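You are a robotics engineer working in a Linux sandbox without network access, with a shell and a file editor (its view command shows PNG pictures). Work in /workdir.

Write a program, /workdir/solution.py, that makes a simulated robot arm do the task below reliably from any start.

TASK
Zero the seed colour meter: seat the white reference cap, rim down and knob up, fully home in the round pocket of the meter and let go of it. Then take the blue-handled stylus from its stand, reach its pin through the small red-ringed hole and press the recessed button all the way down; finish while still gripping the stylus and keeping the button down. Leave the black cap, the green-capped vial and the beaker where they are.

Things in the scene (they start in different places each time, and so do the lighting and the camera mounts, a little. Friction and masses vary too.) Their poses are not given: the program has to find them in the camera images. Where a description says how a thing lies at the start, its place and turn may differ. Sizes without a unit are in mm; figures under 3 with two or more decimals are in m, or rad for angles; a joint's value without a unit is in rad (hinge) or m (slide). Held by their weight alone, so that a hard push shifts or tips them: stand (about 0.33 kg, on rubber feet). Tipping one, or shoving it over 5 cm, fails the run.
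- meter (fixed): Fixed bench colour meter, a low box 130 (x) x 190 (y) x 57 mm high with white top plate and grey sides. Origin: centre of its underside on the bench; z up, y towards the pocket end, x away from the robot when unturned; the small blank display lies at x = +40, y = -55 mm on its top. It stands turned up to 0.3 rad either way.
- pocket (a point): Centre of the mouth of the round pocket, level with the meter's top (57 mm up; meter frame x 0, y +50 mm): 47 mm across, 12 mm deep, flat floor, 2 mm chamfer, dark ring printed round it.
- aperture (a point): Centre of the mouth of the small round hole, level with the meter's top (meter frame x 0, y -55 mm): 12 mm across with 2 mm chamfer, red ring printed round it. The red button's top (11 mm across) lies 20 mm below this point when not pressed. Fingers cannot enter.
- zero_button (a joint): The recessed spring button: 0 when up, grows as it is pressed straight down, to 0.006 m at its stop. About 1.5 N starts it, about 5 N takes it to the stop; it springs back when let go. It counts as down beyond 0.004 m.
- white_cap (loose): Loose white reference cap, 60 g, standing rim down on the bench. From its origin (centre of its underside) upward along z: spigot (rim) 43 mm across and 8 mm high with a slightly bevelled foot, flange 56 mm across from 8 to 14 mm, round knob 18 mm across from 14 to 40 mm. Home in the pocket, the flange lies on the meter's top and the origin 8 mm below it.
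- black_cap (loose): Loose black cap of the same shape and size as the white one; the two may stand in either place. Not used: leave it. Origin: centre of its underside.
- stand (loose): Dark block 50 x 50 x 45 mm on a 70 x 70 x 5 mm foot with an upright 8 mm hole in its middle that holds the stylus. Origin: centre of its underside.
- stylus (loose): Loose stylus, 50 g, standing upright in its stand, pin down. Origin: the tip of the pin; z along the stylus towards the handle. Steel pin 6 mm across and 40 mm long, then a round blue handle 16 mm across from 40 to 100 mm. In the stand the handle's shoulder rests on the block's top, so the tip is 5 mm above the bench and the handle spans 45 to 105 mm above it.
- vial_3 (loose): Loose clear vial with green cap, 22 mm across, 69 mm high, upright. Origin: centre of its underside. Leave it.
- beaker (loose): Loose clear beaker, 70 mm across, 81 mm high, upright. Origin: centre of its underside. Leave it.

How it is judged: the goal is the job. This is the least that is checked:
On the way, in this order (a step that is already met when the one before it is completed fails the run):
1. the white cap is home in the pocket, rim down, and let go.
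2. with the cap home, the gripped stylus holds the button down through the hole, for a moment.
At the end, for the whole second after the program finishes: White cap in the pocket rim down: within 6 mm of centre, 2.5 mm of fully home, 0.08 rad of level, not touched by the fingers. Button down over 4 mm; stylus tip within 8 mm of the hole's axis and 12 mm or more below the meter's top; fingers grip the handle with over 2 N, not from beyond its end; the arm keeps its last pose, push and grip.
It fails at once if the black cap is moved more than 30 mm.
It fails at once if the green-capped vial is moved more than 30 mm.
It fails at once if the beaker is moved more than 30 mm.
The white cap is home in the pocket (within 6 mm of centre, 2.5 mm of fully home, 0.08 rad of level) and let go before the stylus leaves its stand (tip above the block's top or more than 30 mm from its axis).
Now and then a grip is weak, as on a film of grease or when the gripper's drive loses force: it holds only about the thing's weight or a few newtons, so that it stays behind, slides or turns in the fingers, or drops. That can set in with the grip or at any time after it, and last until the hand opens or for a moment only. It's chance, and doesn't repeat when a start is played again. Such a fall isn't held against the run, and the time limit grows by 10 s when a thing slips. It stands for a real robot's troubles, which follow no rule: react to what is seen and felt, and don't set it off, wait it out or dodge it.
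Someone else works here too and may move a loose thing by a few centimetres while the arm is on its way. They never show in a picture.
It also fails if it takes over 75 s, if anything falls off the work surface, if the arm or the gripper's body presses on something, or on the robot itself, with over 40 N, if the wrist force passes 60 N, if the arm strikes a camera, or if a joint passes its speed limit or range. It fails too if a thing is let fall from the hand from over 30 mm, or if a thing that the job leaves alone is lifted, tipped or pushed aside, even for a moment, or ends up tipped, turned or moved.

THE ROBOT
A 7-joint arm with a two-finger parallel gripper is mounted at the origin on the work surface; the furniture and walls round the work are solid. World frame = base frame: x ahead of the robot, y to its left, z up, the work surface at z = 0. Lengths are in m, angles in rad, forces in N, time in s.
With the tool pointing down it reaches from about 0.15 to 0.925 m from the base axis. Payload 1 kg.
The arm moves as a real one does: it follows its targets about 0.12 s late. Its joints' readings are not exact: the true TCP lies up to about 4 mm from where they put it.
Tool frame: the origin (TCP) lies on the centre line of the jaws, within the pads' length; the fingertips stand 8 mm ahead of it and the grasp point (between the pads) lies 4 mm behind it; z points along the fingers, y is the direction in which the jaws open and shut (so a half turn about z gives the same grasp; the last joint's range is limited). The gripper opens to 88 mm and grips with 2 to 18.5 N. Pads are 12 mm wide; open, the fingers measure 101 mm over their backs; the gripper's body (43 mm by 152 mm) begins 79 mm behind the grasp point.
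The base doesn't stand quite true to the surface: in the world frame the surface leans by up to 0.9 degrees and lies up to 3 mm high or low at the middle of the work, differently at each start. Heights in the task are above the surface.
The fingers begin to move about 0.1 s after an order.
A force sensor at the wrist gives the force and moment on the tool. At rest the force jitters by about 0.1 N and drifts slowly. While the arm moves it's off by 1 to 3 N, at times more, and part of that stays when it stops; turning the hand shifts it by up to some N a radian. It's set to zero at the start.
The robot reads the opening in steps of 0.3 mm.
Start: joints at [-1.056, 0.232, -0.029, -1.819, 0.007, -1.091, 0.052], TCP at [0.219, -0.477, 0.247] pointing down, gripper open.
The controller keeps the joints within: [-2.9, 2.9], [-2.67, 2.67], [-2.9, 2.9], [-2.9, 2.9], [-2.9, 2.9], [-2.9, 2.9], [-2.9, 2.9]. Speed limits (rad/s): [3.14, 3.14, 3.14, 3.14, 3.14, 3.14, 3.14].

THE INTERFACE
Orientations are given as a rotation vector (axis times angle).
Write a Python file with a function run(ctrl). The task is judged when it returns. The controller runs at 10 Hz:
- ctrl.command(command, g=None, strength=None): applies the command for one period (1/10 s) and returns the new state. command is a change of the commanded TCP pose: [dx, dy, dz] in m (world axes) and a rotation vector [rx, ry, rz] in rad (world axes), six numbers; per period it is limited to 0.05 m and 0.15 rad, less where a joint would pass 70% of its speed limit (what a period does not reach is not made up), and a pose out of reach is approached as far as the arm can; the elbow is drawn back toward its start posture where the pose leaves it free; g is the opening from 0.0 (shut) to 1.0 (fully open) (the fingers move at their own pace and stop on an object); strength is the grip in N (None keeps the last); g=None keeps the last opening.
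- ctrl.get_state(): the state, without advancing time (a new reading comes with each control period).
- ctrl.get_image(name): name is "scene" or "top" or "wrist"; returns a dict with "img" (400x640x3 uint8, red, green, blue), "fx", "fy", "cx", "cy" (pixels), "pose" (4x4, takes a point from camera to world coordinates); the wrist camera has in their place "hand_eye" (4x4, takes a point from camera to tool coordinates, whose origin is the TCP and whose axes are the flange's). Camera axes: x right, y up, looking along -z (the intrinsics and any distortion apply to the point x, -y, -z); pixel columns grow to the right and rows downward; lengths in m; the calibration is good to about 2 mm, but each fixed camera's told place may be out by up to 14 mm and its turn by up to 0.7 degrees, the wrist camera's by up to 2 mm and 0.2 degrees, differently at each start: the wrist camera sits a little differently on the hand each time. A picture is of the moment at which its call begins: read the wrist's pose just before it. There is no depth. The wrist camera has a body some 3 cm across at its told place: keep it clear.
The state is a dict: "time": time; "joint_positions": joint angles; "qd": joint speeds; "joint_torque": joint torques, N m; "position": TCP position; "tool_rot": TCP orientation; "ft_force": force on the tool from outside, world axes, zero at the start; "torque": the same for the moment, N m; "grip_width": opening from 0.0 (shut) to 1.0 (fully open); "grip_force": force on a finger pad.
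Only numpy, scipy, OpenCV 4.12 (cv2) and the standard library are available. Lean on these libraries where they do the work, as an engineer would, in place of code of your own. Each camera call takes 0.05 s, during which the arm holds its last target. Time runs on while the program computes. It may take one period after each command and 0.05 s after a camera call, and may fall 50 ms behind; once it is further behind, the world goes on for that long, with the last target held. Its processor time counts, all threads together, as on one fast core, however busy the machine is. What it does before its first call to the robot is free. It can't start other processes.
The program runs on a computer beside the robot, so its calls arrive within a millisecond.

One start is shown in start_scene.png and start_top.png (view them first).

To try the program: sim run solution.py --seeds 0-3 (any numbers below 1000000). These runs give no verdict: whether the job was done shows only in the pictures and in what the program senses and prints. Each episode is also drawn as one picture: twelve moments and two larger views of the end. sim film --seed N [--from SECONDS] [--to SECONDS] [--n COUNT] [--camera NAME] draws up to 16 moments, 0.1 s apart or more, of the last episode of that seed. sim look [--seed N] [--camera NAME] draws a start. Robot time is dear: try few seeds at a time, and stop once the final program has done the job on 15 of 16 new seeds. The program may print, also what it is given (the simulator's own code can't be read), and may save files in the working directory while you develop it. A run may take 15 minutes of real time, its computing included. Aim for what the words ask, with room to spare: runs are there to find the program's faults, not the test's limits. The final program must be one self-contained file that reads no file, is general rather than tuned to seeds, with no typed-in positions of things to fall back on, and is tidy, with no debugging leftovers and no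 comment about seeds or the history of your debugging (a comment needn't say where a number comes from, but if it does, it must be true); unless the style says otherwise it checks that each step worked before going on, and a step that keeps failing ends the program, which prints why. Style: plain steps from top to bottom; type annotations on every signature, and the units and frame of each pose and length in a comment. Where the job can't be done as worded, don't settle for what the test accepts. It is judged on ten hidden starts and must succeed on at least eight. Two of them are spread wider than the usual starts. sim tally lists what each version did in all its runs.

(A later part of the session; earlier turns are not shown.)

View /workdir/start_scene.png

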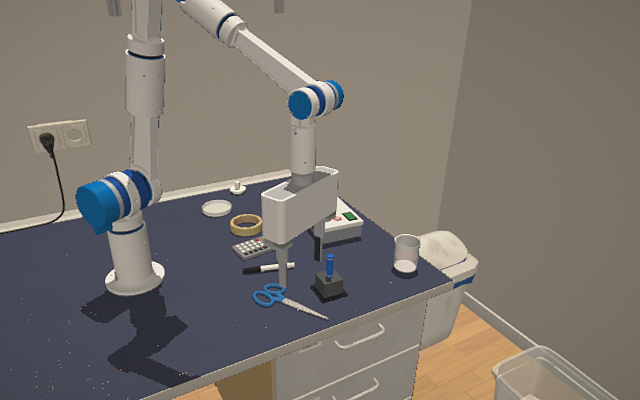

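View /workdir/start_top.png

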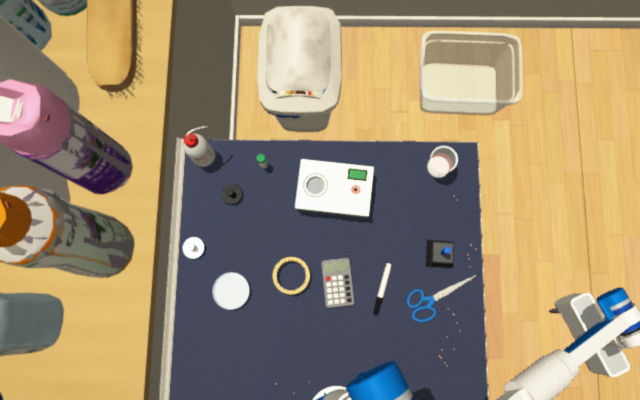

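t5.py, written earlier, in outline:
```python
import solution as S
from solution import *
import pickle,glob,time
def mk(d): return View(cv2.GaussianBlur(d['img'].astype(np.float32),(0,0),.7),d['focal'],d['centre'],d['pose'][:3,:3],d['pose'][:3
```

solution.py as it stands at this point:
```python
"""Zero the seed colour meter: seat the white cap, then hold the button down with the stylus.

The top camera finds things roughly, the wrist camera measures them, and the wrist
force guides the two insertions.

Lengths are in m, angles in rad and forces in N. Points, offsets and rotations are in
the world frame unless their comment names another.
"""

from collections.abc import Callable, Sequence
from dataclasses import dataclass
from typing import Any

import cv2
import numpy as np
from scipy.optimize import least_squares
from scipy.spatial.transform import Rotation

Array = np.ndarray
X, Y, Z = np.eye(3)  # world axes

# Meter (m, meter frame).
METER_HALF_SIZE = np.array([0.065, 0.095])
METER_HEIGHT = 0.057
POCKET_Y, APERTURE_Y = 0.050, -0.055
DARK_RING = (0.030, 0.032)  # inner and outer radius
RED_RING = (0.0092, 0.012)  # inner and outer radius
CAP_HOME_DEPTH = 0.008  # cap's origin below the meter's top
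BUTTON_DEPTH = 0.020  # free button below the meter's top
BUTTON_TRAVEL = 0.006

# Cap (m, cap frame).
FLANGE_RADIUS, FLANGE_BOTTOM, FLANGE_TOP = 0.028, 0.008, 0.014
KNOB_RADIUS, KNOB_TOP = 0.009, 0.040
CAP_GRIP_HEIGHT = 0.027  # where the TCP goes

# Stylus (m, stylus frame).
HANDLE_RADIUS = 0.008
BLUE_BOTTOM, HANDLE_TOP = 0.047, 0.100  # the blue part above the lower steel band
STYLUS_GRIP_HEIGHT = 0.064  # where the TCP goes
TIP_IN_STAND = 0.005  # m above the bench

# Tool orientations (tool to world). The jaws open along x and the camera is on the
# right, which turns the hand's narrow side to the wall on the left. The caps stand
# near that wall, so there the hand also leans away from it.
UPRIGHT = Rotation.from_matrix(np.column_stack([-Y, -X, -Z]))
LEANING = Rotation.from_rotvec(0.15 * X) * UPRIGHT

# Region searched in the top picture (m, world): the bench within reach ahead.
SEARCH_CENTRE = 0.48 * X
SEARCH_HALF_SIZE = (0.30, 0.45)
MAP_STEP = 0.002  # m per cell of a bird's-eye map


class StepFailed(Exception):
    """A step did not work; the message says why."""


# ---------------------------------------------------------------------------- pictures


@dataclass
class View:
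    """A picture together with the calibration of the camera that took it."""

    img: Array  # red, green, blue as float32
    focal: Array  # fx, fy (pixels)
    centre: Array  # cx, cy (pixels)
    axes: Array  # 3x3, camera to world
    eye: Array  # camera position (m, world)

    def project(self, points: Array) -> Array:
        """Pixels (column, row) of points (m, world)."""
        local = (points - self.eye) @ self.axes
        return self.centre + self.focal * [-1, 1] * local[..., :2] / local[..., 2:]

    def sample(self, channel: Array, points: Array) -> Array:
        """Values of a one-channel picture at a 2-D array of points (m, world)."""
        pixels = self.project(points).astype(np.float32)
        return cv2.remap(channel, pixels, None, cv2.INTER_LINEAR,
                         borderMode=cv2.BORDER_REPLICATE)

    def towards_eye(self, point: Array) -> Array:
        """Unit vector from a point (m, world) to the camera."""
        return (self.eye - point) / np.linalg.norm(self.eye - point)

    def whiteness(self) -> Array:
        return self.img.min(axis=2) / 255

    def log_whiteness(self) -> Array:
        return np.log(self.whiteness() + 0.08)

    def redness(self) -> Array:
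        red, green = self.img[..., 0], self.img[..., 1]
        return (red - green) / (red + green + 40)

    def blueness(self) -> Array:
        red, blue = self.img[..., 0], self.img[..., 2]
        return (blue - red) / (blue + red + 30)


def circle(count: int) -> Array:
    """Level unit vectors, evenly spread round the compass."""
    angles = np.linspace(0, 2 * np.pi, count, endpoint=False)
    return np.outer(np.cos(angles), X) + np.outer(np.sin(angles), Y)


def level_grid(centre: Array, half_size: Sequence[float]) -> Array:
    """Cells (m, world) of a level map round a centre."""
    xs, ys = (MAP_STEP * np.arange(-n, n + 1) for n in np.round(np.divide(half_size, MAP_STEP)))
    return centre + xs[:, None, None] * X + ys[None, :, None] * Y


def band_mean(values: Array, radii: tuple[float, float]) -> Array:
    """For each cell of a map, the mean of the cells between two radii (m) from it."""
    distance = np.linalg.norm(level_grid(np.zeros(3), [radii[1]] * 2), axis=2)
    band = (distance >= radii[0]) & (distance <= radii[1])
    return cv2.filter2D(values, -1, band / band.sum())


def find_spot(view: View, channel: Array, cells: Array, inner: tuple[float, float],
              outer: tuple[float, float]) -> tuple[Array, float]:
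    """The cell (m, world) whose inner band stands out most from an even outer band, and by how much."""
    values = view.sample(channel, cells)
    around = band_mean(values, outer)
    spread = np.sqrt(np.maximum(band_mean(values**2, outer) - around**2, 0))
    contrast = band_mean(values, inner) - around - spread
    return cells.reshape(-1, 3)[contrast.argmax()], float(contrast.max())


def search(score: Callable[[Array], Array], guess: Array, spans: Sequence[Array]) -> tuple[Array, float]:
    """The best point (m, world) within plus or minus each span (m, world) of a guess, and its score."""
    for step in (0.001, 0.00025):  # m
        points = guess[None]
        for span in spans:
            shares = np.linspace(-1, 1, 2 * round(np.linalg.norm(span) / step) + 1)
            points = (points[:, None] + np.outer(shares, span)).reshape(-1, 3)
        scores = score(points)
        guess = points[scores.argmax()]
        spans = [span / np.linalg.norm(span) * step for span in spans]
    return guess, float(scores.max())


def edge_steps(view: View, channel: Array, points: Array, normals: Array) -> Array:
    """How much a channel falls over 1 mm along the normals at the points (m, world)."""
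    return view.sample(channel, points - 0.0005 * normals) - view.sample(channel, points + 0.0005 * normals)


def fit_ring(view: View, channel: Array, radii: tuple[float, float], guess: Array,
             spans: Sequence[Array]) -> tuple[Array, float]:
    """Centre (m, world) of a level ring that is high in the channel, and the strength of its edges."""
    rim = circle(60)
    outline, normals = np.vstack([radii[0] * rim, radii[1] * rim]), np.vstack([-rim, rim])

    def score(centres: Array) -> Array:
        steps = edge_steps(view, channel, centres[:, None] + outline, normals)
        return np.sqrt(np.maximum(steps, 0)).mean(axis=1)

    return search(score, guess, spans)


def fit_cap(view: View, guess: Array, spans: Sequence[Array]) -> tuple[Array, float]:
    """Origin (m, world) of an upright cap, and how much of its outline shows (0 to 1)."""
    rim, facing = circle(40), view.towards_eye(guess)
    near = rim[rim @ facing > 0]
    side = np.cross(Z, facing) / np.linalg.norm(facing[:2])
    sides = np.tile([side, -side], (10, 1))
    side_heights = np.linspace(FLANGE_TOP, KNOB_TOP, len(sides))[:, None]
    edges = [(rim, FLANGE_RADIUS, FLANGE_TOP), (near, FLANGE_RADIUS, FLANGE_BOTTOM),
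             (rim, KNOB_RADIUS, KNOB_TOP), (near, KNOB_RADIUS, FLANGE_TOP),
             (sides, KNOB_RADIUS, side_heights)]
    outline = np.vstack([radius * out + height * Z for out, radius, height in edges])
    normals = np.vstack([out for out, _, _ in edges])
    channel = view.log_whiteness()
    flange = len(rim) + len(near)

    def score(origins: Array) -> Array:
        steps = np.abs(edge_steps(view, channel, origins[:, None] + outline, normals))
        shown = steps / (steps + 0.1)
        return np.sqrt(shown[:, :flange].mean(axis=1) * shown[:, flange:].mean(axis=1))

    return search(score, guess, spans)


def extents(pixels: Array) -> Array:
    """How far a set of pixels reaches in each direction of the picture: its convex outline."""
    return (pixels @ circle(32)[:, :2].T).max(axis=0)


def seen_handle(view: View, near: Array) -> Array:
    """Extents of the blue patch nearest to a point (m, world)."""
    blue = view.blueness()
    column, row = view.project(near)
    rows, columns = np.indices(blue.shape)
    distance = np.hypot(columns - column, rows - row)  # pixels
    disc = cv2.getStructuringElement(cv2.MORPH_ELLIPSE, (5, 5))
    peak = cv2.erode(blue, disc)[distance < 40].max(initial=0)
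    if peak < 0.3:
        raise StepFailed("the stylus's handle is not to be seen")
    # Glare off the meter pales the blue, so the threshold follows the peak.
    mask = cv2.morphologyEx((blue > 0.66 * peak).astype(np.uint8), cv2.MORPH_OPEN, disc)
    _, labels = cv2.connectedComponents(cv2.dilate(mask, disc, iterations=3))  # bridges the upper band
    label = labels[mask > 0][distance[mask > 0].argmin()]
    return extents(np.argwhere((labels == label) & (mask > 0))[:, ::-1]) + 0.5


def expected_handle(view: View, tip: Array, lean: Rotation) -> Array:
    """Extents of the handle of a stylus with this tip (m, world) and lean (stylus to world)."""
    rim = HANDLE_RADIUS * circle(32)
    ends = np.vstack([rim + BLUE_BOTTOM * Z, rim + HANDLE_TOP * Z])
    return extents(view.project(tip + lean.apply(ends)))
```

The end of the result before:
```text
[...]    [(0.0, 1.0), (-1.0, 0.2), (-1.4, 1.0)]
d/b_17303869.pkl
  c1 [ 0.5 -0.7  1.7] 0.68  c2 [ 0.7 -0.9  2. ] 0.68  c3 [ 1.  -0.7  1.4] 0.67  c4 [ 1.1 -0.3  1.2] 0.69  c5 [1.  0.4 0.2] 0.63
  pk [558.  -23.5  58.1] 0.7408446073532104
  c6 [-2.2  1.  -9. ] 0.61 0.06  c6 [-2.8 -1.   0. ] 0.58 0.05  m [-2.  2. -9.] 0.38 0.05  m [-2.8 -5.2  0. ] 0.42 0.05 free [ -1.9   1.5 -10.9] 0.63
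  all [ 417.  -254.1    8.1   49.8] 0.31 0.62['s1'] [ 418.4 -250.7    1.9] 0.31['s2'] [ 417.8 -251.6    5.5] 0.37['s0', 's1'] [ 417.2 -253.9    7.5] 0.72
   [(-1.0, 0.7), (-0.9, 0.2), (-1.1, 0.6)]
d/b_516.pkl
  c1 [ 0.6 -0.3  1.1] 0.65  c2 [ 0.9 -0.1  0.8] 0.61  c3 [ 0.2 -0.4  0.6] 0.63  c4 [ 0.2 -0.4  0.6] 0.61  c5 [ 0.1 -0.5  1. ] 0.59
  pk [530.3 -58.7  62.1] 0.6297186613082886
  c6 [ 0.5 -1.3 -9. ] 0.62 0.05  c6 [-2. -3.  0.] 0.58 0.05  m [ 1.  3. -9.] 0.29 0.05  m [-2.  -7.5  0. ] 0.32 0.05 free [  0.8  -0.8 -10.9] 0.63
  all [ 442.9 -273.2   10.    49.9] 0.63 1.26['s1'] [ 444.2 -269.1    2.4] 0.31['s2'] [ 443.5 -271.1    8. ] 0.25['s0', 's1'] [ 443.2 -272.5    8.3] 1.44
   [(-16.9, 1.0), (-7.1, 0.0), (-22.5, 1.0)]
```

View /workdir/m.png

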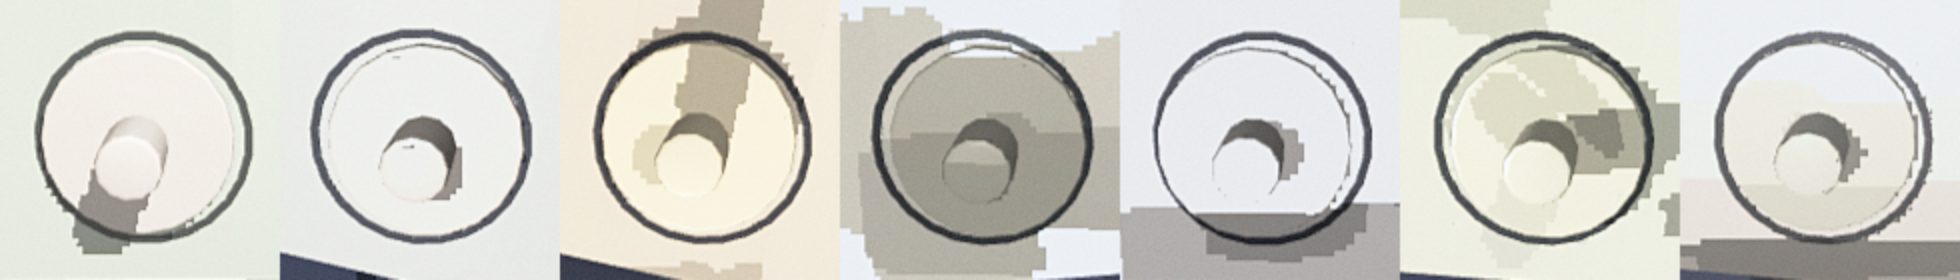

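```bash
cd /workdir; for s in 33 18 28; do f=$(sim look --seed $s --camera wrist | awk '{print $2}'); mv $f tops/w$s.png; done; cat > t6.py <<'E'
from t5 import *
np.set_printoptions(precision=2)
for s in (33,18,28):
    im=cv2.imread(f'tops/w{s}.png')[...,::-1];v=mk(dict(img=im,focal=0,centre=0,pose=np.eye(4)));print(s,np.percentile(v.blueness()[280:,210:360],[10,50,90,99]),im[250,60])
for f in sorted(glob.glob('d/b_*')):
    D,L=pickle.load(open(f,'rb'));V={k:mk(x[0]) for k,x in D.items()};P={k:x[1]['position'] for k,x in D.items()}
    for k in ('s2','s4','s6'):
        v=V[k];pts=(P[k]-.007*Y+np.arange(-.012,.056,.006)[:,None]*Z)[None]
        print(f[-8:],k,v.sample(v.blueness(),pts)[0],np.percentile(v.blueness(),90).round(2),v.sample(v.img,pts)[0,3].round())
E
python3 t6.py
```

```text
33 [0.15 0.16 0.16 0.17] [69 76 98]
18 [0.09 0.11 0.11 0.12] [48 63 88]
28 [0.15 0.16 0.17 0.17] [ 76  84 112]
5955.pkl s2 [0.59 0.58 0.59 0.59 0.59 0.58 0.59 0.   0.58 0.59 0.59 0.15] 0.14 [ 52. 133. 244.]
5955.pkl s4 [0.6  0.59 0.6  0.6  0.59 0.6  0.59 0.01 0.6  0.6  0.59 0.06] 0.14 [ 44. 109. 219.]
5955.pkl s6 [ 0.45  0.47  0.47  0.49  0.5   0.51  0.52  0.01  0.56  0.57  0.55 -0.01] 0.14 [ 53.  98. 183.]
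6604.pkl s2 [0.59 0.59 0.61 0.61 0.58 0.59 0.6  0.   0.58 0.62 0.61 0.14] 0.15 [ 17.  56. 117.]
6604.pkl s4 [0.62 0.6  0.65 0.61 0.62 0.61 0.63 0.01 0.61 0.68 0.6  0.14] 0.15 [ 13.  48. 100.]
6604.pkl s6 [ 0.57  0.59  0.6   0.66  0.57  0.61  0.59  0.    0.64  0.68  0.61 -0.01] 0.15 [ 7. 44. 94.]
1521.pkl s2 [ 0.59  0.57  0.58  0.57  0.57  0.56  0.57 -0.02  0.58  0.55  0.52  0.1 ] 0.11 [ 26.  70. 137.]
1521.pkl s4 [ 0.57  0.57  0.57  0.58  0.56  0.56  0.6  -0.02  0.57  0.56  0.52  0.  ] 0.11 [ 24.  69. 133.]
1521.pkl s6 [ 0.57  0.59  0.57  0.59  0.62  0.59  0.58 -0.01  0.57  0.58  0.55 -0.08] 0.11 [13. 44. 92.]
1851.pkl s2 [0.58 0.58 0.6  0.56 0.58 0.6  0.59 0.   0.61 0.67 0.63 0.12] 0.14 [ 28.  69. 140.]
1851.pkl s4 [0.57 0.59 0.57 0.59 0.59 0.57 0.59 0.   0.6  0.67 0.62 0.13] 0.14 [ 20.  57. 118.]
1851.pkl s6 [0.59 0.58 0.58 0.56 0.61 0.58 0.64 0.   0.61 0.69 0.63 0.02] 0.13 [16. 45. 93.]
3157.pkl s2 [0.58 0.55 0.59 0.54 0.6  0.54 0.57 0.07 0.6  0.62 0.63 0.14] 0.15 [ 20.  49. 100.]
3157.pkl s4 [ 0.56  0.59  0.6   0.57  0.57  0.6   0.55  0.06  0.61  0.61  0.63 -0.02] 0.15 [15. 44. 95.]
3157.pkl s6 [0.45 0.56 0.52 0.49 0.53 0.54 0.59 0.11 0.65 0.63 0.64 0.03] 0.15 [14. 34. 70.]
3869.pkl s2 [ 0.59  0.59  0.58  0.56  0.59  0.57  0.59 -0.01  0.6   0.61  0.6   0.11] 0.13 [ 35.  84. 164.]
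3869.pkl s4 [ 0.59  0.57  0.6   0.56  0.59  0.57  0.59 -0.01  0.58  0.59  0.58  0.12] 0.13 [17. 50. 97.]
3869.pkl s6 [ 0.58  0.56  0.59  0.57  0.57  0.62  0.58 -0.01  0.61  0.59  0.65 -0.03] 0.13 [13. 42. 87.]
_516.pkl s2 [0.5  0.48 0.49 0.49 0.5  0.5  0.52 0.02 0.5  0.55 0.52 0.03] 0.14 [ 31.  63. 120.]
_516.pkl s4 [0.49 0.5  0.45 0.42 0.42 0.39 0.37 0.02 0.3  0.32 0.29 0.01] 0.14 [30. 51. 97.]
_516.pkl s6 [0.24 0.23 0.25 0.27 0.28 0.31 0.31 0.02 0.34 0.38 0.36 0.01] 0.14 [43. 56. 86.]
```

```bash
cd /workdir; python3 - <<'E'
s=open('solution.py').read()
s=s.replace("0.047, 0.100","0.050, 0.100")
a=s.index("def seen_handle");b=s.index("def expected_handle")
s=s[:a]+'''def seen_handle(view: View, near: Array) -> Array:
    """Extents of the blue patch nearest to a point (m, world); zeros if nothing is blue."""
    blue = view.blueness()
    disc = cv2.getStructuringElement(cv2.MORPH_ELLIPSE, (5, 5))
    # The bench is bluish too, and glare off the meter pales the handle unevenly.
    bench = np.percentile(blue, 90)
    mask = blue > np.maximum(bench + 0.04, 0.55 * cv2.dilate(blue, disc, iterations=2))
    mask = cv2.morphologyEx(mask.astype(np.uint8), cv2.MORPH_OPEN, disc)
    rows, columns = np.nonzero(mask)
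    if len(rows) == 0:
        return extents(np.zeros((1, 2)))
    _, patches = cv2.connectedComponents(cv2.dilate(mask, disc, iterations=3))  # bridges the upper band
    pixels, labels = np.column_stack([columns, rows]), patches[rows, columns]
    nearest = np.linalg.norm(pixels - view.project(near), axis=1).argmin()
    return extents(pixels[labels == labels[nearest]]) + 0.5


'''+s[b:]
s=s.replace('''class StepFailed(Exception):
    """A step did not work; the message says why."""
''','''class StepFailed(Exception):
    """A step did not work, but the hand can safely open and try again."""


class GiveUp(Exception):
    """The job cannot go on."""
''')
s=s.replace('''MAP_STEP = 0.002  # m per cell of a bird's-eye map
''','''MAP_STEP = 0.002  # m per cell of a bird's-eye map

# Least scores at which a thing counts as seen.
MIN_WHITE_CONTRAST = 0.2
MIN_BLUE_CONTRAST = 0.08
MIN_RING_EDGES = 0.3
MIN_CAP_OUTLINE = 0.4
MAX_HANDLE_MISFIT = 2.0  # pixels

PERIOD = 0.1  # s
FULL_OPENING = 0.088  # m
GRIP_FORCE = 18.5  # N
TOUCH_FORCE = 4.0  # N
PRESS_FORCE = 7.5  # N, well over what takes the button to its stop
BUMP_FORCE = 25.0  # N
CARRY_HEIGHT = 0.038  # m from the meter's top up to a carried thing; clears vial and beaker
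TRAVEL_HEIGHT = 0.14  # m, world z of the empty hand's TCP; clears the stylus in its stand
ATTEMPTS = 4
''')
s+='''

def fit_handle(misfit: Callable[[Array], Array], guess: Array, scale: float | Sequence[float]) -> Array | None:
    """The parameters that minimise a handle's misfit (pixels), or None if it stays large."""
    fit = least_squares(misfit, guess, x_scale=scale, loss="soft_l1", max_nfev=40)
    return fit.x if np.sqrt(np.mean(fit.fun**2)) < MAX_HANDLE_MISFIT else None


def spot_cap(view: View, centre: Array, half_size: Sequence[float]) -> Array | None:
    """Rough origin (m, world) of the white cap if it stands on the bench in this region (m, world)."""
    cells = level_grid(at_height(centre, FLANGE_TOP), half_size)
    flange, contrast = find_spot(view, view.whiteness(), cells, (0.012, 0.025), (0.031, 0.037))
    return at_height(flange, 0) if contrast > MIN_WHITE_CONTRAST else None


def spot_stylus(view: View, centre: Array, half_size: Sequence[float]) -> Array | None:
    """Rough tip (m, world) of the stylus if it is in its stand in this region (m, world)."""
    cells = level_grid(at_height(centre, HANDLE_TOP), half_size)
    strong_blue = np.clip(view.blueness() - 0.3, 0, 0.2)
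    handle, contrast = find_spot(view, strong_blue, cells, (0, 0.007), (0.022, 0.034))
    return at_height(handle, TIP_IN_STAND) if contrast > MIN_BLUE_CONTRAST else None


def spot_meter(view: View) -> Meter | None:
    """Rough place of the meter, from its white top plate."""
    cells = level_grid(at_height(SEARCH_CENTRE, METER_HEIGHT), SEARCH_HALF_SIZE)
    white = view.sample(view.whiteness(), cells)
    window = level_grid(np.zeros(3), METER_HALF_SIZE + 0.04)
    best_contrast, meter = MIN_WHITE_CONTRAST, None
    for yaw in np.linspace(-0.5, 0.5, 11):
        turn = Rotation.from_rotvec(yaw * Z).as_matrix()  # meter to world
        outside = (np.abs(window @ turn)[..., :2] - METER_HALF_SIZE).max(axis=2)  # m
        plate, border = outside < 0, (outside > 0) & (outside < 0.012)
        contrast = cv2.filter2D(white, -1, plate / plate.sum() - border / border.sum())
        if contrast.max() > best_contrast:
            best_contrast, centre = contrast.max(), cells.reshape(-1, 3)[contrast.argmax()]
            meter = Meter(centre + POCKET_Y * turn @ Y, centre + APERTURE_Y * turn @ Y)
    return meter


# ------------------------------------------------------------------------------- robot


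class Robot:
    """Moves, grips and pictures on top of the 10 Hz controller."""

    def __init__(self, ctrl: Any) -> None:
        self.ctrl = ctrl
        self.free_force = np.zeros(3)  # N, world: the wrist's reading when nothing is touched

    def position(self) -> Array:
        """TCP (m, world)."""
        return np.array(self.ctrl.get_state()["position"])

    def rotation(self) -> Rotation:
        """Tool to world."""
        return Rotation.from_rotvec(self.ctrl.get_state()["tool_rot"])

    def force(self) -> Array:
        """Contact force on the tool (N, world)."""
        return self.ctrl.get_state()["ft_force"] - self.free_force

    def is_holding(self) -> bool:
        """Whether the jaws stand about a knob's or a handle's width apart."""
        return 0.010 < self.ctrl.get_state()["grip_width"] * FULL_OPENING < 0.023

    def is_gripping_firmly(self) -> bool:
        return self.is_holding() and self.ctrl.get_state()["grip_force"] > 0.6 * GRIP_FORCE

    def look(self, camera: str = "wrist") -> View:
        tool = np.eye(4)  # tool to world
        tool[:3, :3], tool[:3, 3] = self.rotation().as_matrix(), self.position()
        shot = self.ctrl.get_image(camera)
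        pose = tool @ shot["hand_eye"] if camera == "wrist" else shot["pose"]  # camera to world
        img = cv2.GaussianBlur(shot["img"].astype(np.float32), (0, 0), 0.7)
        return View(img, np.array([shot["fx"], shot["fy"]]), np.array([shot["cx"], shot["cy"]]),
                    pose[:3, :3], pose[:3, 3])

    def shift(self, offset: Array) -> None:
        """Shift the commanded TCP by an offset (m, world) in one period."""
        self.ctrl.command(np.r_[offset, 0, 0, 0])

    def settle(self, periods: int = 3) -> None:
        for _ in range(periods):
            self.shift(np.zeros(3))

    def zero_force(self) -> None:
        self.free_force = np.array(self.ctrl.get_state()["ft_force"])

    def set_jaws(self, opening: float) -> None:
        """Order an opening (m) and give the fingers time to get there."""
        self.ctrl.command(np.zeros(6), opening / FULL_OPENING, GRIP_FORCE)
        self.settle(4)

    def move(self, goal: Array, rotation: Rotation | None = None) -> None:
        """Glide to a TCP position (m, world) and, if given, a rotation (tool to world)."""
        carrying = self.is_holding()
        offset = goal - self.position()
        turn = np.zeros(3) if rotation is None else (rotation * self.rotation().inv()).as_rotvec()
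        distance = np.linalg.norm(offset)
        speed, acceleration, turn_rate = 0.25, 1.2, 0.7  # mean m/s, peak m/s^2, mean rad/s
        duration = max(distance / speed, np.pi * np.sqrt(distance / (2 * acceleration)),
                       np.linalg.norm(turn) / turn_rate, PERIOD)  # s
        phases = np.linspace(0, np.pi, int(np.ceil(duration / PERIOD)) + 1)
        for share in np.diff(-np.cos(phases) / 2):
            self.ctrl.command(share * np.r_[offset, turn])
            if np.linalg.norm(self.force()) > BUMP_FORCE:
                self.shift(-2 * share * offset)
                raise GiveUp("the hand ran into something")
            if carrying and not self.is_holding():
                break
        self.settle()
        if carrying and not self.is_holding():
            raise StepFailed("it slipped out of the fingers")

    def lower(self, distance: float, force: float) -> bool:
        """Creep down by up to a distance (m), yielding sideways; True if a force (N) stopped it."""
        floor = self.position()[2] - distance  # m, world z
        step, slack, give = 0.001, 1.5, 0.0002  # m per period, N, m per N
        for _ in range(round(distance / step) + 8):
            felt = self.force()
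            if felt[2] > force or self.position()[2] < floor + step:
                break
            sideways = at_height(felt - np.clip(felt, -slack, slack), 0)
            self.shift(np.clip(give * sideways, -step, step) - step * Z)
        self.settle(2)
        return self.force()[2] > 0.8 * force

    def let_go(self) -> None:
        """Ease off any push, open the jaws and rise clear."""
        for _ in range(10):
            if self.force()[2] < 1.2:  # N
                break
            self.shift(0.0008 * Z)
            self.settle(1)
        self.set_jaws(0.05)
        self.move(at_height(self.position(), max(TRAVEL_HEIGHT, self.position()[2])))


def insert(robot: Robot, mouth: Array, depth: float, overshoot: float) -> bool:
    """Feel the held thing at least a depth (m) into a hole, trying to the sides if it is blocked.

    mouth is the TCP position (m, world) that puts the thing's lower end in the hole's mouth.
    Unless it meets the bottom, the hand goes on by overshoot (m).
    """
    gap = 0.005  # m above the mouth
    for side in (0 * Y, Y, -Y, X, -X, 2 * Y, -2 * Y):
        if robot.position()[2] < mouth[2] + gap:
            robot.move(robot.position() + 2 * gap * Z)
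        robot.move(mouth + 0.004 * side + gap * Z)
        robot.zero_force()
        robot.lower(gap + depth + overshoot, TOUCH_FORCE)
        if not robot.is_holding():
            raise StepFailed("it slipped out of the fingers at the hole")
        if robot.position()[2] < mouth[2] - depth:
            return True
    return False


# ------------------------------------------------------------- step 1: find the meter


def measure_meter(robot: Robot, meter: Meter) -> Meter:
    """Refine the meter's place from its two printed rings, in a high view and then a low one."""
    for viewpoint in (0.12 * Z - 0.03 * Y, 0.085 * Z - 0.01 * Y):  # m, from the pocket
        robot.move(meter.pocket + viewpoint, UPRIGHT)
        view = robot.look()
        red = view.redness()
        rough, _ = find_spot(view, red, level_grid(meter.aperture, (0.08, 0.08)), RED_RING, (0.015, 0.02))
        aperture, red_edges = fit_ring(view, red, RED_RING, rough, [0.004 * X, 0.004 * Y])
        rough = aperture + meter.pocket - meter.aperture
        pocket, dark_edges = fit_ring(view, -view.log_whiteness(), DARK_RING, rough,
                                      [0.016 * X, 0.008 * Y, 0.008 * view.towards_eye(rough)])
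        if min(red_edges, dark_edges) < MIN_RING_EDGES:
            raise GiveUp("the rings on the meter are not to be seen")
        # The rings' known spacing tells how far below the camera they lie.
        rays = np.array([pocket, aperture]) - view.eye
        rays /= -rays[:, 2:]
        drop = (POCKET_Y - APERTURE_Y) / np.linalg.norm(rays[0] - rays[1])  # m
        meter = Meter(*(view.eye + drop * rays))
    return meter


# --------------------------------------------------------------- step 2: seat the cap


def find_cap(robot: Robot, meter: Meter, near: Array) -> Array:
    """Look round a point (m, world) for the white cap's origin (m, world), on bench or meter."""
    robot.set_jaws(FULL_OPENING)
    for offset in (-0.05 * Y, 0.04 * X - 0.02 * Y, -0.04 * X - 0.09 * Y):  # m
        robot.move(at_height(near + offset, TRAVEL_HEIGHT + 0.015), LEANING)
        view = robot.look()
        rough = spot_cap(view, near, (0.13, 0.13))
        if rough is None and level_distance(near, meter.pocket) < 0.15:
            rough, _ = fit_cap(view, meter.pocket, [0.06 * X, 0.06 * Y])
        if rough is not None:
            cap, shown = fit_cap(view, rough, [0.004 * X, 0.004 * Y, 0.012 * view.towards_eye(rough)])
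            if shown > MIN_CAP_OUTLINE:
                return cap
    raise GiveUp("no upright white cap is to be seen")


def measure_cap(robot: Robot, guess: Array) -> Array:
    """Origin (m, world) of a standing cap that should be within a few mm of a guess (m, world)."""
    view = robot.look()
    cap, shown = fit_cap(view, guess, [0.005 * X, 0.005 * Y, 0.006 * view.towards_eye(guess)])
    if shown < MIN_CAP_OUTLINE:
        raise StepFailed("the cap is no longer where it was")
    return cap


def cap_in_hand(robot: Robot, hold: Array) -> Array:
    """Update the offset (m, world) from the TCP to the held cap's origin for any slide."""
    guess = robot.position() + hold - 0.007 * Z
    cap, shown = fit_cap(robot.look(), guess, [0.002 * X, 0.004 * Y, 0.012 * Z])
    return cap - robot.position() if shown > MIN_CAP_OUTLINE else hold


def pick_up_cap(robot: Robot, cap: Array) -> Array:
    """Lift the cap (origin in m, world) by its knob; returns its offset from the TCP (m, world)."""
    robot.move(at_height(cap, TRAVEL_HEIGHT))
    robot.set_jaws(0.04)
    robot.move(cap + (KNOB_TOP + 0.025) * Z)
    cap = measure_cap(robot, cap)
    robot.move(cap + (CAP_GRIP_HEIGHT + 0.004) * Z)
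    robot.zero_force()
    robot.lower(0.004, TOUCH_FORCE)
    cap = measure_cap(robot, cap)
    robot.set_jaws(0)
    if not robot.is_holding():
        raise StepFailed("the fingers missed the knob")
    gripped = measure_cap(robot, cap) - robot.position()

    lift = 0.015  # m
    robot.move(robot.position() + lift * Z)
    lifted = cap_in_hand(robot, gripped)
    if np.linalg.norm(lifted - gripped) > 0.004 or not robot.is_gripping_firmly():
        robot.lower(lift, TOUCH_FORCE)
        raise StepFailed("the grip on the knob is weak")
    return lifted


def put_cap_in_pocket(robot: Robot, meter: Meter, hold: Array) -> None:
    """Seat and release the cap, whose origin is at an offset (m, world) from the TCP."""
    above = meter.pocket + CARRY_HEIGHT * Z - hold
    robot.move(at_height(robot.position(), above[2]))
    robot.move(above)
    hold = cap_in_hand(robot, hold)
    if not insert(robot, meter.pocket - hold, depth=CAP_HOME_DEPTH - 0.0015, overshoot=0.008):
        raise StepFailed("the cap does not go into the pocket")
    robot.let_go()


def check_cap_is_home(robot: Robot, meter: Meter) -> None:
    robot.move(at_height(meter.pocket + 0.03 * Y, TRAVEL_HEIGHT), UPRIGHT)
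    cap, shown = fit_cap(robot.look(), meter.pocket - CAP_HOME_DEPTH * Z, [0.015 * X, 0.015 * Y])
    if shown < MIN_CAP_OUTLINE or level_distance(cap, meter.pocket) > 0.004:
        raise StepFailed("the cap is not seen in the middle of the pocket")


def seat_cap(robot: Robot, meter: Meter, near: Array) -> None:
    """Bring the white cap, last seen near a point (m, world), home and let go of it."""
    for _ in range(ATTEMPTS):
        try:
            cap = find_cap(robot, meter, near)
            hold = pick_up_cap(robot, cap)
            put_cap_in_pocket(robot, meter, hold)
            check_cap_is_home(robot, meter)
            return
        except StepFailed as reason:
            print(f"Cap: {reason}.")
            robot.let_go()
            near = robot.position()
    raise GiveUp(f"the cap was not seated in {ATTEMPTS} attempts")


# ----------------------------------------------------------- step 3: press the button


@dataclass
class StylusGrip:
    """How the stylus sat in the hand when the fingers closed; its axis is the tool's."""

    tip: Array  # m, tool frame
    bias: Array  # pixels: seen minus expected extents of the handle between the fingers


def find_stylus_in_stand(robot: Robot, near: Array) -> Array:
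    """Tip (m, world) of the stylus standing near a point (m, world), from two views."""
    camera_overhead = 0.06 * Y  # m
    robot.move(at_height(near + 0.5 * camera_overhead, TRAVEL_HEIGHT + 0.06), UPRIGHT)
    rough = spot_stylus(robot.look(), near, (0.09, 0.09))
    if rough is None:
        raise StepFailed("it is not to be seen at its stand")
    sightings = []
    for offset in (camera_overhead, np.zeros(3)):
        robot.move(at_height(rough + offset, TRAVEL_HEIGHT))
        view = robot.look()
        sightings.append((view, seen_handle(view, rough + HANDLE_TOP * Z)))

    def misfit(tip: Array) -> Array:
        return np.concatenate([expected_handle(view, tip, NO_LEAN) - seen for view, seen in sightings])

    tip = fit_handle(misfit, rough, 0.001)
    if tip is None or abs(tip[2] - TIP_IN_STAND) > 0.016:
        raise StepFailed("it is not seen standing still in its stand")
    return tip


def find_stylus_in_hole(robot: Robot, meter: Meter) -> tuple[Array, Rotation]:
    """Tip (m, world) and lean (stylus to world) of a stylus left leaning in the meter's hole."""
    robot.set_jaws(FULL_OPENING)
    robot.move(meter.aperture + 0.02 * Y + 0.11 * Z, UPRIGHT)
    view = robot.look()
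    seen = seen_handle(view, meter.aperture + BLUE_BOTTOM * Z)

    def pose(tilt: Array) -> tuple[Array, Rotation]:
        """The pin pivots halfway down the hole; tilt is about world x and y (rad)."""
        lean = Rotation.from_rotvec([*tilt, 0])
        return meter.aperture - BUTTON_DEPTH / 2 * (Z + lean.apply(Z)), lean

    tilt = fit_handle(lambda angles: expected_handle(view, *pose(angles)) - seen, np.zeros(2), 0.02)
    if tilt is None:
        raise GiveUp("the stylus has fallen beside the hole")
    return pose(tilt)


def grip_stylus(robot: Robot, tip: Array, lean: Rotation) -> StylusGrip:
    """Grip well down the handle of a stylus with this tip (m, world) and lean (stylus to world)."""
    axis, jaw_direction = lean.apply([Z, X])
    robot.move(tip + (HANDLE_TOP + 0.02) * axis, lean * UPRIGHT)
    view = robot.look()
    moved = seen_handle(view, tip + HANDLE_TOP * axis) - expected_handle(view, tip, lean)  # pixels
    if np.abs(moved).mean() > 6:
        raise StepFailed("it is no longer where it was")
    robot.move(tip + STYLUS_GRIP_HEIGHT * axis)
    robot.zero_force()
    robot.set_jaws(0)
    if not robot.is_holding():
        raise StepFailed("the fingers missed the handle")

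    # Closing draws the handle to the middle of the jaws.
    view = robot.look()
    seen = seen_handle(view, robot.position())
    drawn = fit_handle(lambda by: expected_handle(view, tip + by * jaw_direction, lean) - seen,
                       np.zeros(1), 0.001)  # m
    if drawn is not None:
        tip = tip + drawn * jaw_direction
    bias = np.clip(seen - expected_handle(view, tip, lean), -3, 3)
    return StylusGrip(robot.rotation().inv().apply(tip - robot.position()), bias)


def stylus_in_hand(robot: Robot, grip: StylusGrip) -> tuple[Array, Rotation]:
    """Tip (m, world) and lean (stylus to world) of the held stylus, after any slide or turn seen."""
    tcp, tool, view = robot.position(), robot.rotation(), robot.look()
    seen = seen_handle(view, tcp) - grip.bias
    pivot = np.array([0, 0, -0.01])  # m, tool frame: where the pads meet the handle

    def pose(slide: float, turn: float) -> tuple[Array, Rotation]:
        """After a slide (m) out of the fingers and a turn (rad) between the pads."""
        turned = Rotation.from_euler("y", turn)  # tool frame
        tip = pivot + turned.apply(grip.tip + [0, 0, slide] - pivot)  # m, tool frame
        return tcp + tool.apply(tip), tool * turned * UPRIGHT.inv()

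    def misfit(slip: Array) -> Array:
        return expected_handle(view, *pose(*slip)) - seen

    unmoved = np.abs(misfit(np.zeros(2))).max() < 2.5  # pixels
    slip = None if unmoved else fit_handle(misfit, np.zeros(2), (0.001, 0.02))
    return pose(0, 0) if slip is None else pose(*slip)


def draw_stylus(robot: Robot, meter: Meter, grip: StylusGrip) -> None:
    """Pull the stylus out of its stand, checking the grip while the pin is still in the block."""
    start, _ = stylus_in_hand(robot, grip)
    lift = 0.02  # m
    robot.move(robot.position() + lift * Z)
    tip, _ = stylus_in_hand(robot, grip)
    if tip[2] < start[2] + lift - 0.005 or not robot.is_gripping_firmly():
        robot.lower(lift, TOUCH_FORCE)
        raise StepFailed("the grip on the handle is weak")
    robot.move(robot.position() + (meter.aperture[2] + CARRY_HEIGHT - tip[2]) * Z)


def put_pin_in_hole(robot: Robot, meter: Meter, grip: StylusGrip) -> None:
    """Carry the stylus over, measure the hole afresh from above it, and feel the pin in."""
    robot.move(meter.aperture + CARRY_HEIGHT * Z - UPRIGHT.apply(grip.tip))
    view = robot.look()
    aperture, edges = fit_ring(view, view.redness(), RED_RING, meter.aperture, [0.005 * X, 0.005 * Y])
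    if edges > MIN_RING_EDGES:
        meter.aperture = aperture
    tip, lean = stylus_in_hand(robot, grip)
    to_tcp = lean.inv().apply(robot.position() - tip)  # m, world, once the stylus is upright
    if lean.magnitude() > 0.01:
        robot.move(tip + to_tcp, lean.inv() * robot.rotation())
    if not insert(robot, meter.aperture + to_tcp, depth=0.008, overshoot=0.004):
        raise GiveUp("the pin does not go into the hole")


def push_button(robot: Robot, meter: Meter, grip: StylusGrip) -> None:
    """With the pin in the hole, push until the button is on its stop, and check that it stays."""
    stop = meter.aperture[2] - BUTTON_DEPTH - BUTTON_TRAVEL  # m, world z of the tip
    tip, _ = stylus_in_hand(robot, grip)
    robot.lower(tip[2] - stop + 0.01, PRESS_FORCE)
    robot.settle(2)
    tip, _ = stylus_in_hand(robot, grip)
    if robot.force()[2] < 0.85 * PRESS_FORCE or not robot.is_gripping_firmly():
        raise StepFailed("the grip does not hold the button down")
    if np.linalg.norm(robot.position() - tip) > HANDLE_TOP - 0.015:
        raise StepFailed("the fingers have slid to the end of the handle")
    if tip[2] > stop + 0.004:
        raise StepFailed("the pin is stuck short of the button's stop")


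def press_with_stylus(robot: Robot, meter: Meter, stand: Array) -> None:
    """Take the stylus from near a point (m, world) and hold the button down with it."""
    left_in_hole = False
    for _ in range(ATTEMPTS):
        try:
            if left_in_hole:
                grip = grip_stylus(robot, *find_stylus_in_hole(robot, meter))
                clear_of_button = meter.aperture - (BUTTON_DEPTH - 0.003) * Z
                robot.move(clear_of_button - UPRIGHT.apply(grip.tip), UPRIGHT)
            else:
                grip = grip_stylus(robot, find_stylus_in_stand(robot, stand), NO_LEAN)
                draw_stylus(robot, meter, grip)
                put_pin_in_hole(robot, meter, grip)
            push_button(robot, meter, grip)
            return
        except StepFailed as reason:
            print(f"Stylus: {reason}.")
            left_in_hole = level_distance(robot.position(), meter.aperture) < 0.04
            robot.let_go()
    raise GiveUp(f"the button was not held down in {ATTEMPTS} attempts")


# ----------------------------------------------------------------------------- the job


def run(ctrl: Any) -> None:
    robot = Robot(ctrl)
    try:
        overview = robot.look("top")
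        meter = spot_meter(overview)
        cap = spot_cap(overview, SEARCH_CENTRE, SEARCH_HALF_SIZE)
        stand = spot_stylus(overview, SEARCH_CENTRE, SEARCH_HALF_SIZE)
        for name, place in (("meter", meter), ("white cap", cap), ("stylus", stand)):
            if place is None:
                raise GiveUp(f"the top camera does not show the {name}")

        meter = measure_meter(robot, meter)
        seat_cap(robot, meter, cap)
        print("The white cap is home.")
        press_with_stylus(robot, meter, stand)
        print(f"The button is held on its stop with {robot.force()[2]:.1f} N.")
    except GiveUp as reason:
        print(f"Stopped: {reason}.")
'''
s=s.replace('''LEANING = Rotation.from_rotvec(0.15 * X) * UPRIGHT
''','''LEANING = Rotation.from_rotvec(0.15 * X) * UPRIGHT
NO_LEAN = Rotation.identity()  # of an upright stylus (stylus to world)
''')
s=s.replace('''# ---------------------------------------------------------------------------- pictures
''','''@dataclass
class Meter:
    """Centres of the mouths of the meter's two holes (m, world)."""

    pocket: Array
    aperture: Array


def at_height(point: Array, z: float) -> Array:
    """The point (m, world) with its z (m) replaced."""
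    return np.array([point[0], point[1], z])


def level_distance(a: Array, b: Array) -> float:
    """Distance (m) between two points (m, world), seen from above."""
    return float(np.linalg.norm((a - b)[:2]))


# ---------------------------------------------------------------------------- pictures
''')
s=s.replace('''        self.ctrl.command(np.zeros(6), opening / FULL_OPENING, GRIP_FORCE)
        self.settle(4)
''','''        share = opening / FULL_OPENING
        travel = abs(share - self.ctrl.get_state()["grip_width"])
        if travel > 0.01:
            self.ctrl.command(np.zeros(6), share, GRIP_FORCE)
            self.settle(2 + round(4 * travel))
''')
open('solution.py','w').write(s)
E
cat > harness.py <<'E'

import pickle as _pk, time as _tm
np.set_printoptions(precision=1,suppress=True,linewidth=200)
_LOG=[];_IM=[];_C=[None];_PH=['']
def _fmt(r):
    if isinstance(r,np.ndarray): return str(r*1e3)
    if isinstance(r,tuple): return ' '.join(map(_fmt,r))
    if isinstance(r,Rotation): return 'rot'+str(np.degrees(r.as_rotvec()))
    if isinstance(r,Meter): return _fmt((r.pocket,r.aperture))
    if isinstance(r,StylusGrip): return _fmt(r.tip)+f' bias {np.abs(r.bias).max():.1f}'
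    if isinstance(r,float): return f'{r:.2f}'
    return str(r)
def _wrap(f,n):
    def g(*a,**k):
        old=_PH[0];_PH[0]=old+'/'+n
        try: r=f(*a,**k)
        finally: _PH[0]=old
        s=_C[0].get_state();x=''
        if n=='fit_handle' and r is not None: x=f' rms {np.sqrt(np.mean(a[0](r)**2)):.2f}'
        _LOG.append(f"{s['time']:.1f} #{len(_IM)-1} {old}/{n} -> {_fmt(r)}{x} | {s['position']*1e3} F{s['ft_force']} w{s['grip_width']*88:.1f} g{s['grip_force']:.1f}")
        return r
    return g
for _n in 'find_spot fit_ring fit_cap fit_handle measure_meter find_cap measure_cap cap_in_hand pick_up_cap put_cap_in_pocket check_cap_is_home insert find_stylus_in_stand find_stylus_in_hole grip_stylus stylus_in_hand draw_stylus put_pin_in_hole push_button'.split()+[n for n in globals() if 'fallen' in n]:
    globals()[_n]=_wrap(globals()[_n],_n)
Robot.lower=_wrap(Robot.lower,'lower')
_run=run
def _inject(raw,a): return a
def run(raw):
    weak=[]
    class C:
        get_state=staticmethod(raw.get_state)
        @staticmethod
        def get_image(n):
            s=raw.get_state();im=raw.get_image(n);_IM.append((_PH[0],im,s));return im
        @staticmethod
        def command(*a):
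            s=raw.command(*_inject(raw,a))
            if .1<s['grip_width']<.215 and s['grip_force']<15: weak.append(round(s['time'],1))
            return s
    _C[0]=C
    try: _run(C)
    finally:
        t=raw.get_state()['time'];F=[C.command(np.zeros(6))['ft_force'][2] for _ in range(10)]
        for n in ('wrist','scene'): C.get_image(n)
        name=f'd/r_{int(_tm.time()*1e4)%10**8}'
        print(f'end {t:.1f} minF {min(F):.1f} weak {weak[:1]}..{weak[-1:]} n={len(weak)} {name}')
        open(name+'.log','w').write('\n'.join(_LOG)+'\n');_pk.dump(_IM,open(name+'.pkl','wb'))
E
cat solution.py harness.py > dev.py; sim run dev.py --seeds 24; cat d/r_*.log
```

```text
seed 24: ran (33.95 s, 0.4 s of it while the program computed)
  peaks (forces smoothed over 0.04 s; joint_speed as a share of its limit): {'wrist_N': 13.56, 'joint_speed': 0.39}; upsets: ['white_cap was moved 35 mm at 4.0 s']
  printed:
    The white cap is home.
    The button is held on its stop with 12.5 N.
    end 31.6 minF 12.4 weak []..[] n=0 d/r_86289493
seed 24 drawn, picture: /workdir/pics/film_12_24.png
1 run
0.1 #0 /find_spot -> [594. 212.  14.] 0.55 | [ 219.3 -476.9  246.1] F[ 0.1  0.1 -0.1] w88.1 g0.0
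0.1 #0 /find_spot -> [ 412. -298.  100.] 0.16 | [ 219.3 -476.9  246.1] F[ 0.1  0.1 -0.1] w88.1 g0.0
2.6 #1 /measure_meter/find_spot -> [ 486. -135.   57.] 0.44 | [469.7 -44.4 177.5] F[-0.2  0.5 -0. ] w88.1 g0.0
2.6 #1 /measure_meter/fit_ring -> [ 485.8 -135.5   57. ] 0.60 | [469.7 -44.4 177.5] F[-0.2  0.5 -0. ] w88.1 g0.0
2.8 #1 /measure_meter/fit_ring -> [486.7 -30.2  57.5] 0.74 | [469.8 -44.2 177.4] F[ 0.2  0.3 -0.2] w88.1 g0.0
3.5 #2 /measure_meter/find_spot -> [ 485.6 -135.5   58.2] 0.47 | [486.8 -40.4 143.5] F[-0.  -0.  -0.1] w88.1 g0.0
3.5 #2 /measure_meter/fit_ring -> [ 485.6 -135.2   58.2] 0.63 | [486.8 -40.4 143.5] F[-0.  -0.  -0.1] w88.1 g0.0
3.6 #2 /measure_meter/fit_ring -> [486.4 -30.1  57.3] 0.79 | [486.8 -40.4 143.5] F[-0.1  0.1 -0.2] w88.1 g0.0
3.6 #2 /measure_meter -> [486.4 -30.2  57.7] [ 485.6 -135.2   57.7] | [486.8 -40.4 143.5] F[-0.1  0.1 -0.2] w88.1 g0.0
5.0 #3 /find_cap/find_spot -> [578. 184.  14.] 0.49 | [593.6 162.1 154.8] F[0.2 0.1 0.3] w88.1 g0.0
5.0 #3 /find_cap/fit_cap -> [577.7 181.7   1.8] 0.65 | [593.6 162.1 154.8] F[0.2 0.1 0.3] w88.1 g0.0
5.0 #3 /find_cap -> [577.7 181.7   1.8] | [593.6 162.1 154.8] F[0.2 0.1 0.3] w88.1 g0.0
7.2 #4 /pick_up_cap/measure_cap/fit_cap -> [577.7 181.4   1.4] 0.67 | [577.7 181.8  67.1] F[ 0.1 -0.  -0. ] w39.9 g0.0
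7.2 #4 /pick_up_cap/measure_cap -> [577.7 181.4   1.4] | [577.7 181.8  67.1] F[ 0.1 -0.  -0. ] w39.9 g0.0
8.6 #4 /pick_up_cap/lower -> False | [577.6 181.4  27.1] F[-0.1  0.4 -0. ] w39.9 g0.0
8.6 #5 /pick_up_cap/measure_cap/fit_cap -> [577.8 182.1   0.8] 0.64 | [577.6 181.4  27.1] F[-0.   0.2 -0. ] w39.9 g0.0
8.6 #5 /pick_up_cap/measure_cap -> [577.8 182.1   0.8] | [577.6 181.4  27.1] F[-0.   0.2 -0. ] w39.9 g0.0
9.2 #6 /pick_up_cap/measure_cap/fit_cap -> [579.1 181.8   0.8] 0.67 | [577.6 181.4  27.1] F[-0.2  0.1  0. ] w17.6 g18.5
9.2 #6 /pick_up_cap/measure_cap -> [579.1 181.8   0.8] | [577.6 181.4  27.1] F[-0.2  0.1  0. ] w17.6 g18.5
9.8 #7 /pick_up_cap/cap_in_hand/fit_cap -> [579.2 182.2  15.6] 0.67 | [577.7 181.4  42.1] F[ 0.1  0.1 -0.8] w17.6 g18.5
9.8 #7 /pick_up_cap/cap_in_hand -> [  1.5   0.7 -26.5] | [577.7 181.4  42.1] F[ 0.1  0.1 -0.8] w17.6 g18.5
9.8 #7 /pick_up_cap -> [  1.5   0.7 -26.5] | [577.7 181.4  42.1] F[ 0.1  0.1 -0.8] w17.6 g18.5
12.1 #8 /put_cap_in_pocket/cap_in_hand/fit_cap -> [486.9 -29.6  95.7] 0.64 | [485.3 -30.6 122.4] F[ 0.1  0.1 -0.7] w17.6 g18.5
12.1 #8 /put_cap_in_pocket/cap_in_hand -> [  1.6   1.  -26.7] | [485.3 -30.6 122.4] F[ 0.1  0.1 -0.7] w17.6 g18.5
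14.8 #8 /put_cap_in_pocket/insert/lower -> True | [485.2 -31.5  72.5] F[-3.2  1.2 12.7] w17.6 g18.5
14.8 #8 /put_cap_in_pocket/insert -> True | [485.2 -31.5  72.5] F[-3.2  1.2 12.7] w17.6 g18.5
17.1 #8 /put_cap_in_pocket -> None | [484.2 -31.4 139.9] F[ 0.   0.2 -0. ] w49.9 g0.0
17.9 #9 /check_cap_is_home/fit_cap -> [485.1 -31.2  49.7] 0.59 | [487.1  -0.5 140.6] F[ 0.1 -0.1  0.1] w49.9 g0.0
17.9 #9 /check_cap_is_home -> None | [487.1  -0.5 140.6] F[ 0.1 -0.1  0.1] w49.9 g0.0
19.4 #10 /find_stylus_in_stand/find_spot -> [ 426. -318.  100.] 0.20 | [ 411.2 -267.5  199.4] F[0.  0.5 0.2] w49.9 g0.0
21.2 #12 /find_stylus_in_stand/fit_handle -> [ 426.7 -315.9   -2.9] rms 1.02 | [ 425.9 -317.8  139.8] F[ 0.1  0.2 -0.2] w49.9 g0.0
21.2 #12 /find_stylus_in_stand -> [ 426.7 -315.9   -2.9] | [ 425.9 -317.8  139.8] F[ 0.1  0.2 -0.2] w49.9 g0.0
23.4 #14 /grip_stylus/fit_handle -> [1.3] rms 1.79 | [ 426.5 -315.7   61. ] F[ 0.2  0.4 -0.1] w15.6 g18.5
23.4 #14 /grip_stylus -> [ 0.1 -1.5 63.9] bias 3.0 | [ 426.5 -315.7   61. ] F[ 0.2  0.4 -0.1] w15.6 g18.5
23.4 #15 /draw_stylus/stylus_in_hand -> [ 428.  -315.9   -2.9] rot[-0.   0.  -0.1] | [ 426.5 -315.7   61. ] F[ 0.1  0.4 -0.4] w15.6 g18.5
24.1 #16 /draw_stylus/stylus_in_hand -> [ 428.2 -315.9   17.5] rot[-0.  -0.  -0.1] | [ 426.6 -315.7   81.3] F[ 0.1  0.6 -0.6] w15.6 g18.5
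24.9 #16 /draw_stylus -> None | [ 426.2 -316.1  159.3] F[ 0.2  0.2 -0.4] w15.6 g18.5
26.2 #17 /put_pin_in_hole/fit_ring -> [ 486.9 -136.2   57.7] 0.61 | [ 484.7 -134.6  160.3] F[-0.1  0.  -0.4] w15.6 g18.5
26.2 #18 /put_pin_in_hole/stylus_in_hand -> [ 486.3 -134.8   96.4] rot[-0.  -0.1 -0. ] | [ 484.5 -134.8  160.3] F[-0.2  0.2 -0.4] w15.6 g18.5
28.9 #18 /put_pin_in_hole/insert/lower -> False | [ 485.1 -136.3  108.1] F[ 0.3  0.4 -0.5] w15.6 g18.5
28.9 #18 /put_pin_in_hole/insert -> True | [ 485.1 -136.3  108.1] F[ 0.3  0.4 -0.5] w15.6 g18.5
28.9 #18 /put_pin_in_hole -> None | [ 485.1 -136.3  108.1] F[ 0.3  0.4 -0.5] w15.6 g18.5
29.0 #19 /push_button/stylus_in_hand -> [ 486.7 -136.5   44.3] rot[-0.  -0.  -0.1] | [ 485.1 -136.3  108.1] F[ 0.4  0.5 -0.5] w15.6 g18.5
31.3 #19 /push_button/lower -> True | [ 485.6 -136.6   88.9] F[-2.7  1.7 12.2] w15.6 g18.5
31.6 #20 /push_button/stylus_in_hand -> [ 487.3 -136.9   25. ] rot[-0.1 -0.1 -0.1] | [ 485.6 -136.6   88.9] F[-2.6  1.6 12.3] w15.6 g18.5
31.6 #20 /push_button -> None | [ 485.6 -136.6   88.9] F[-2.6  1.6 12.3] w15.6 g18.5
```

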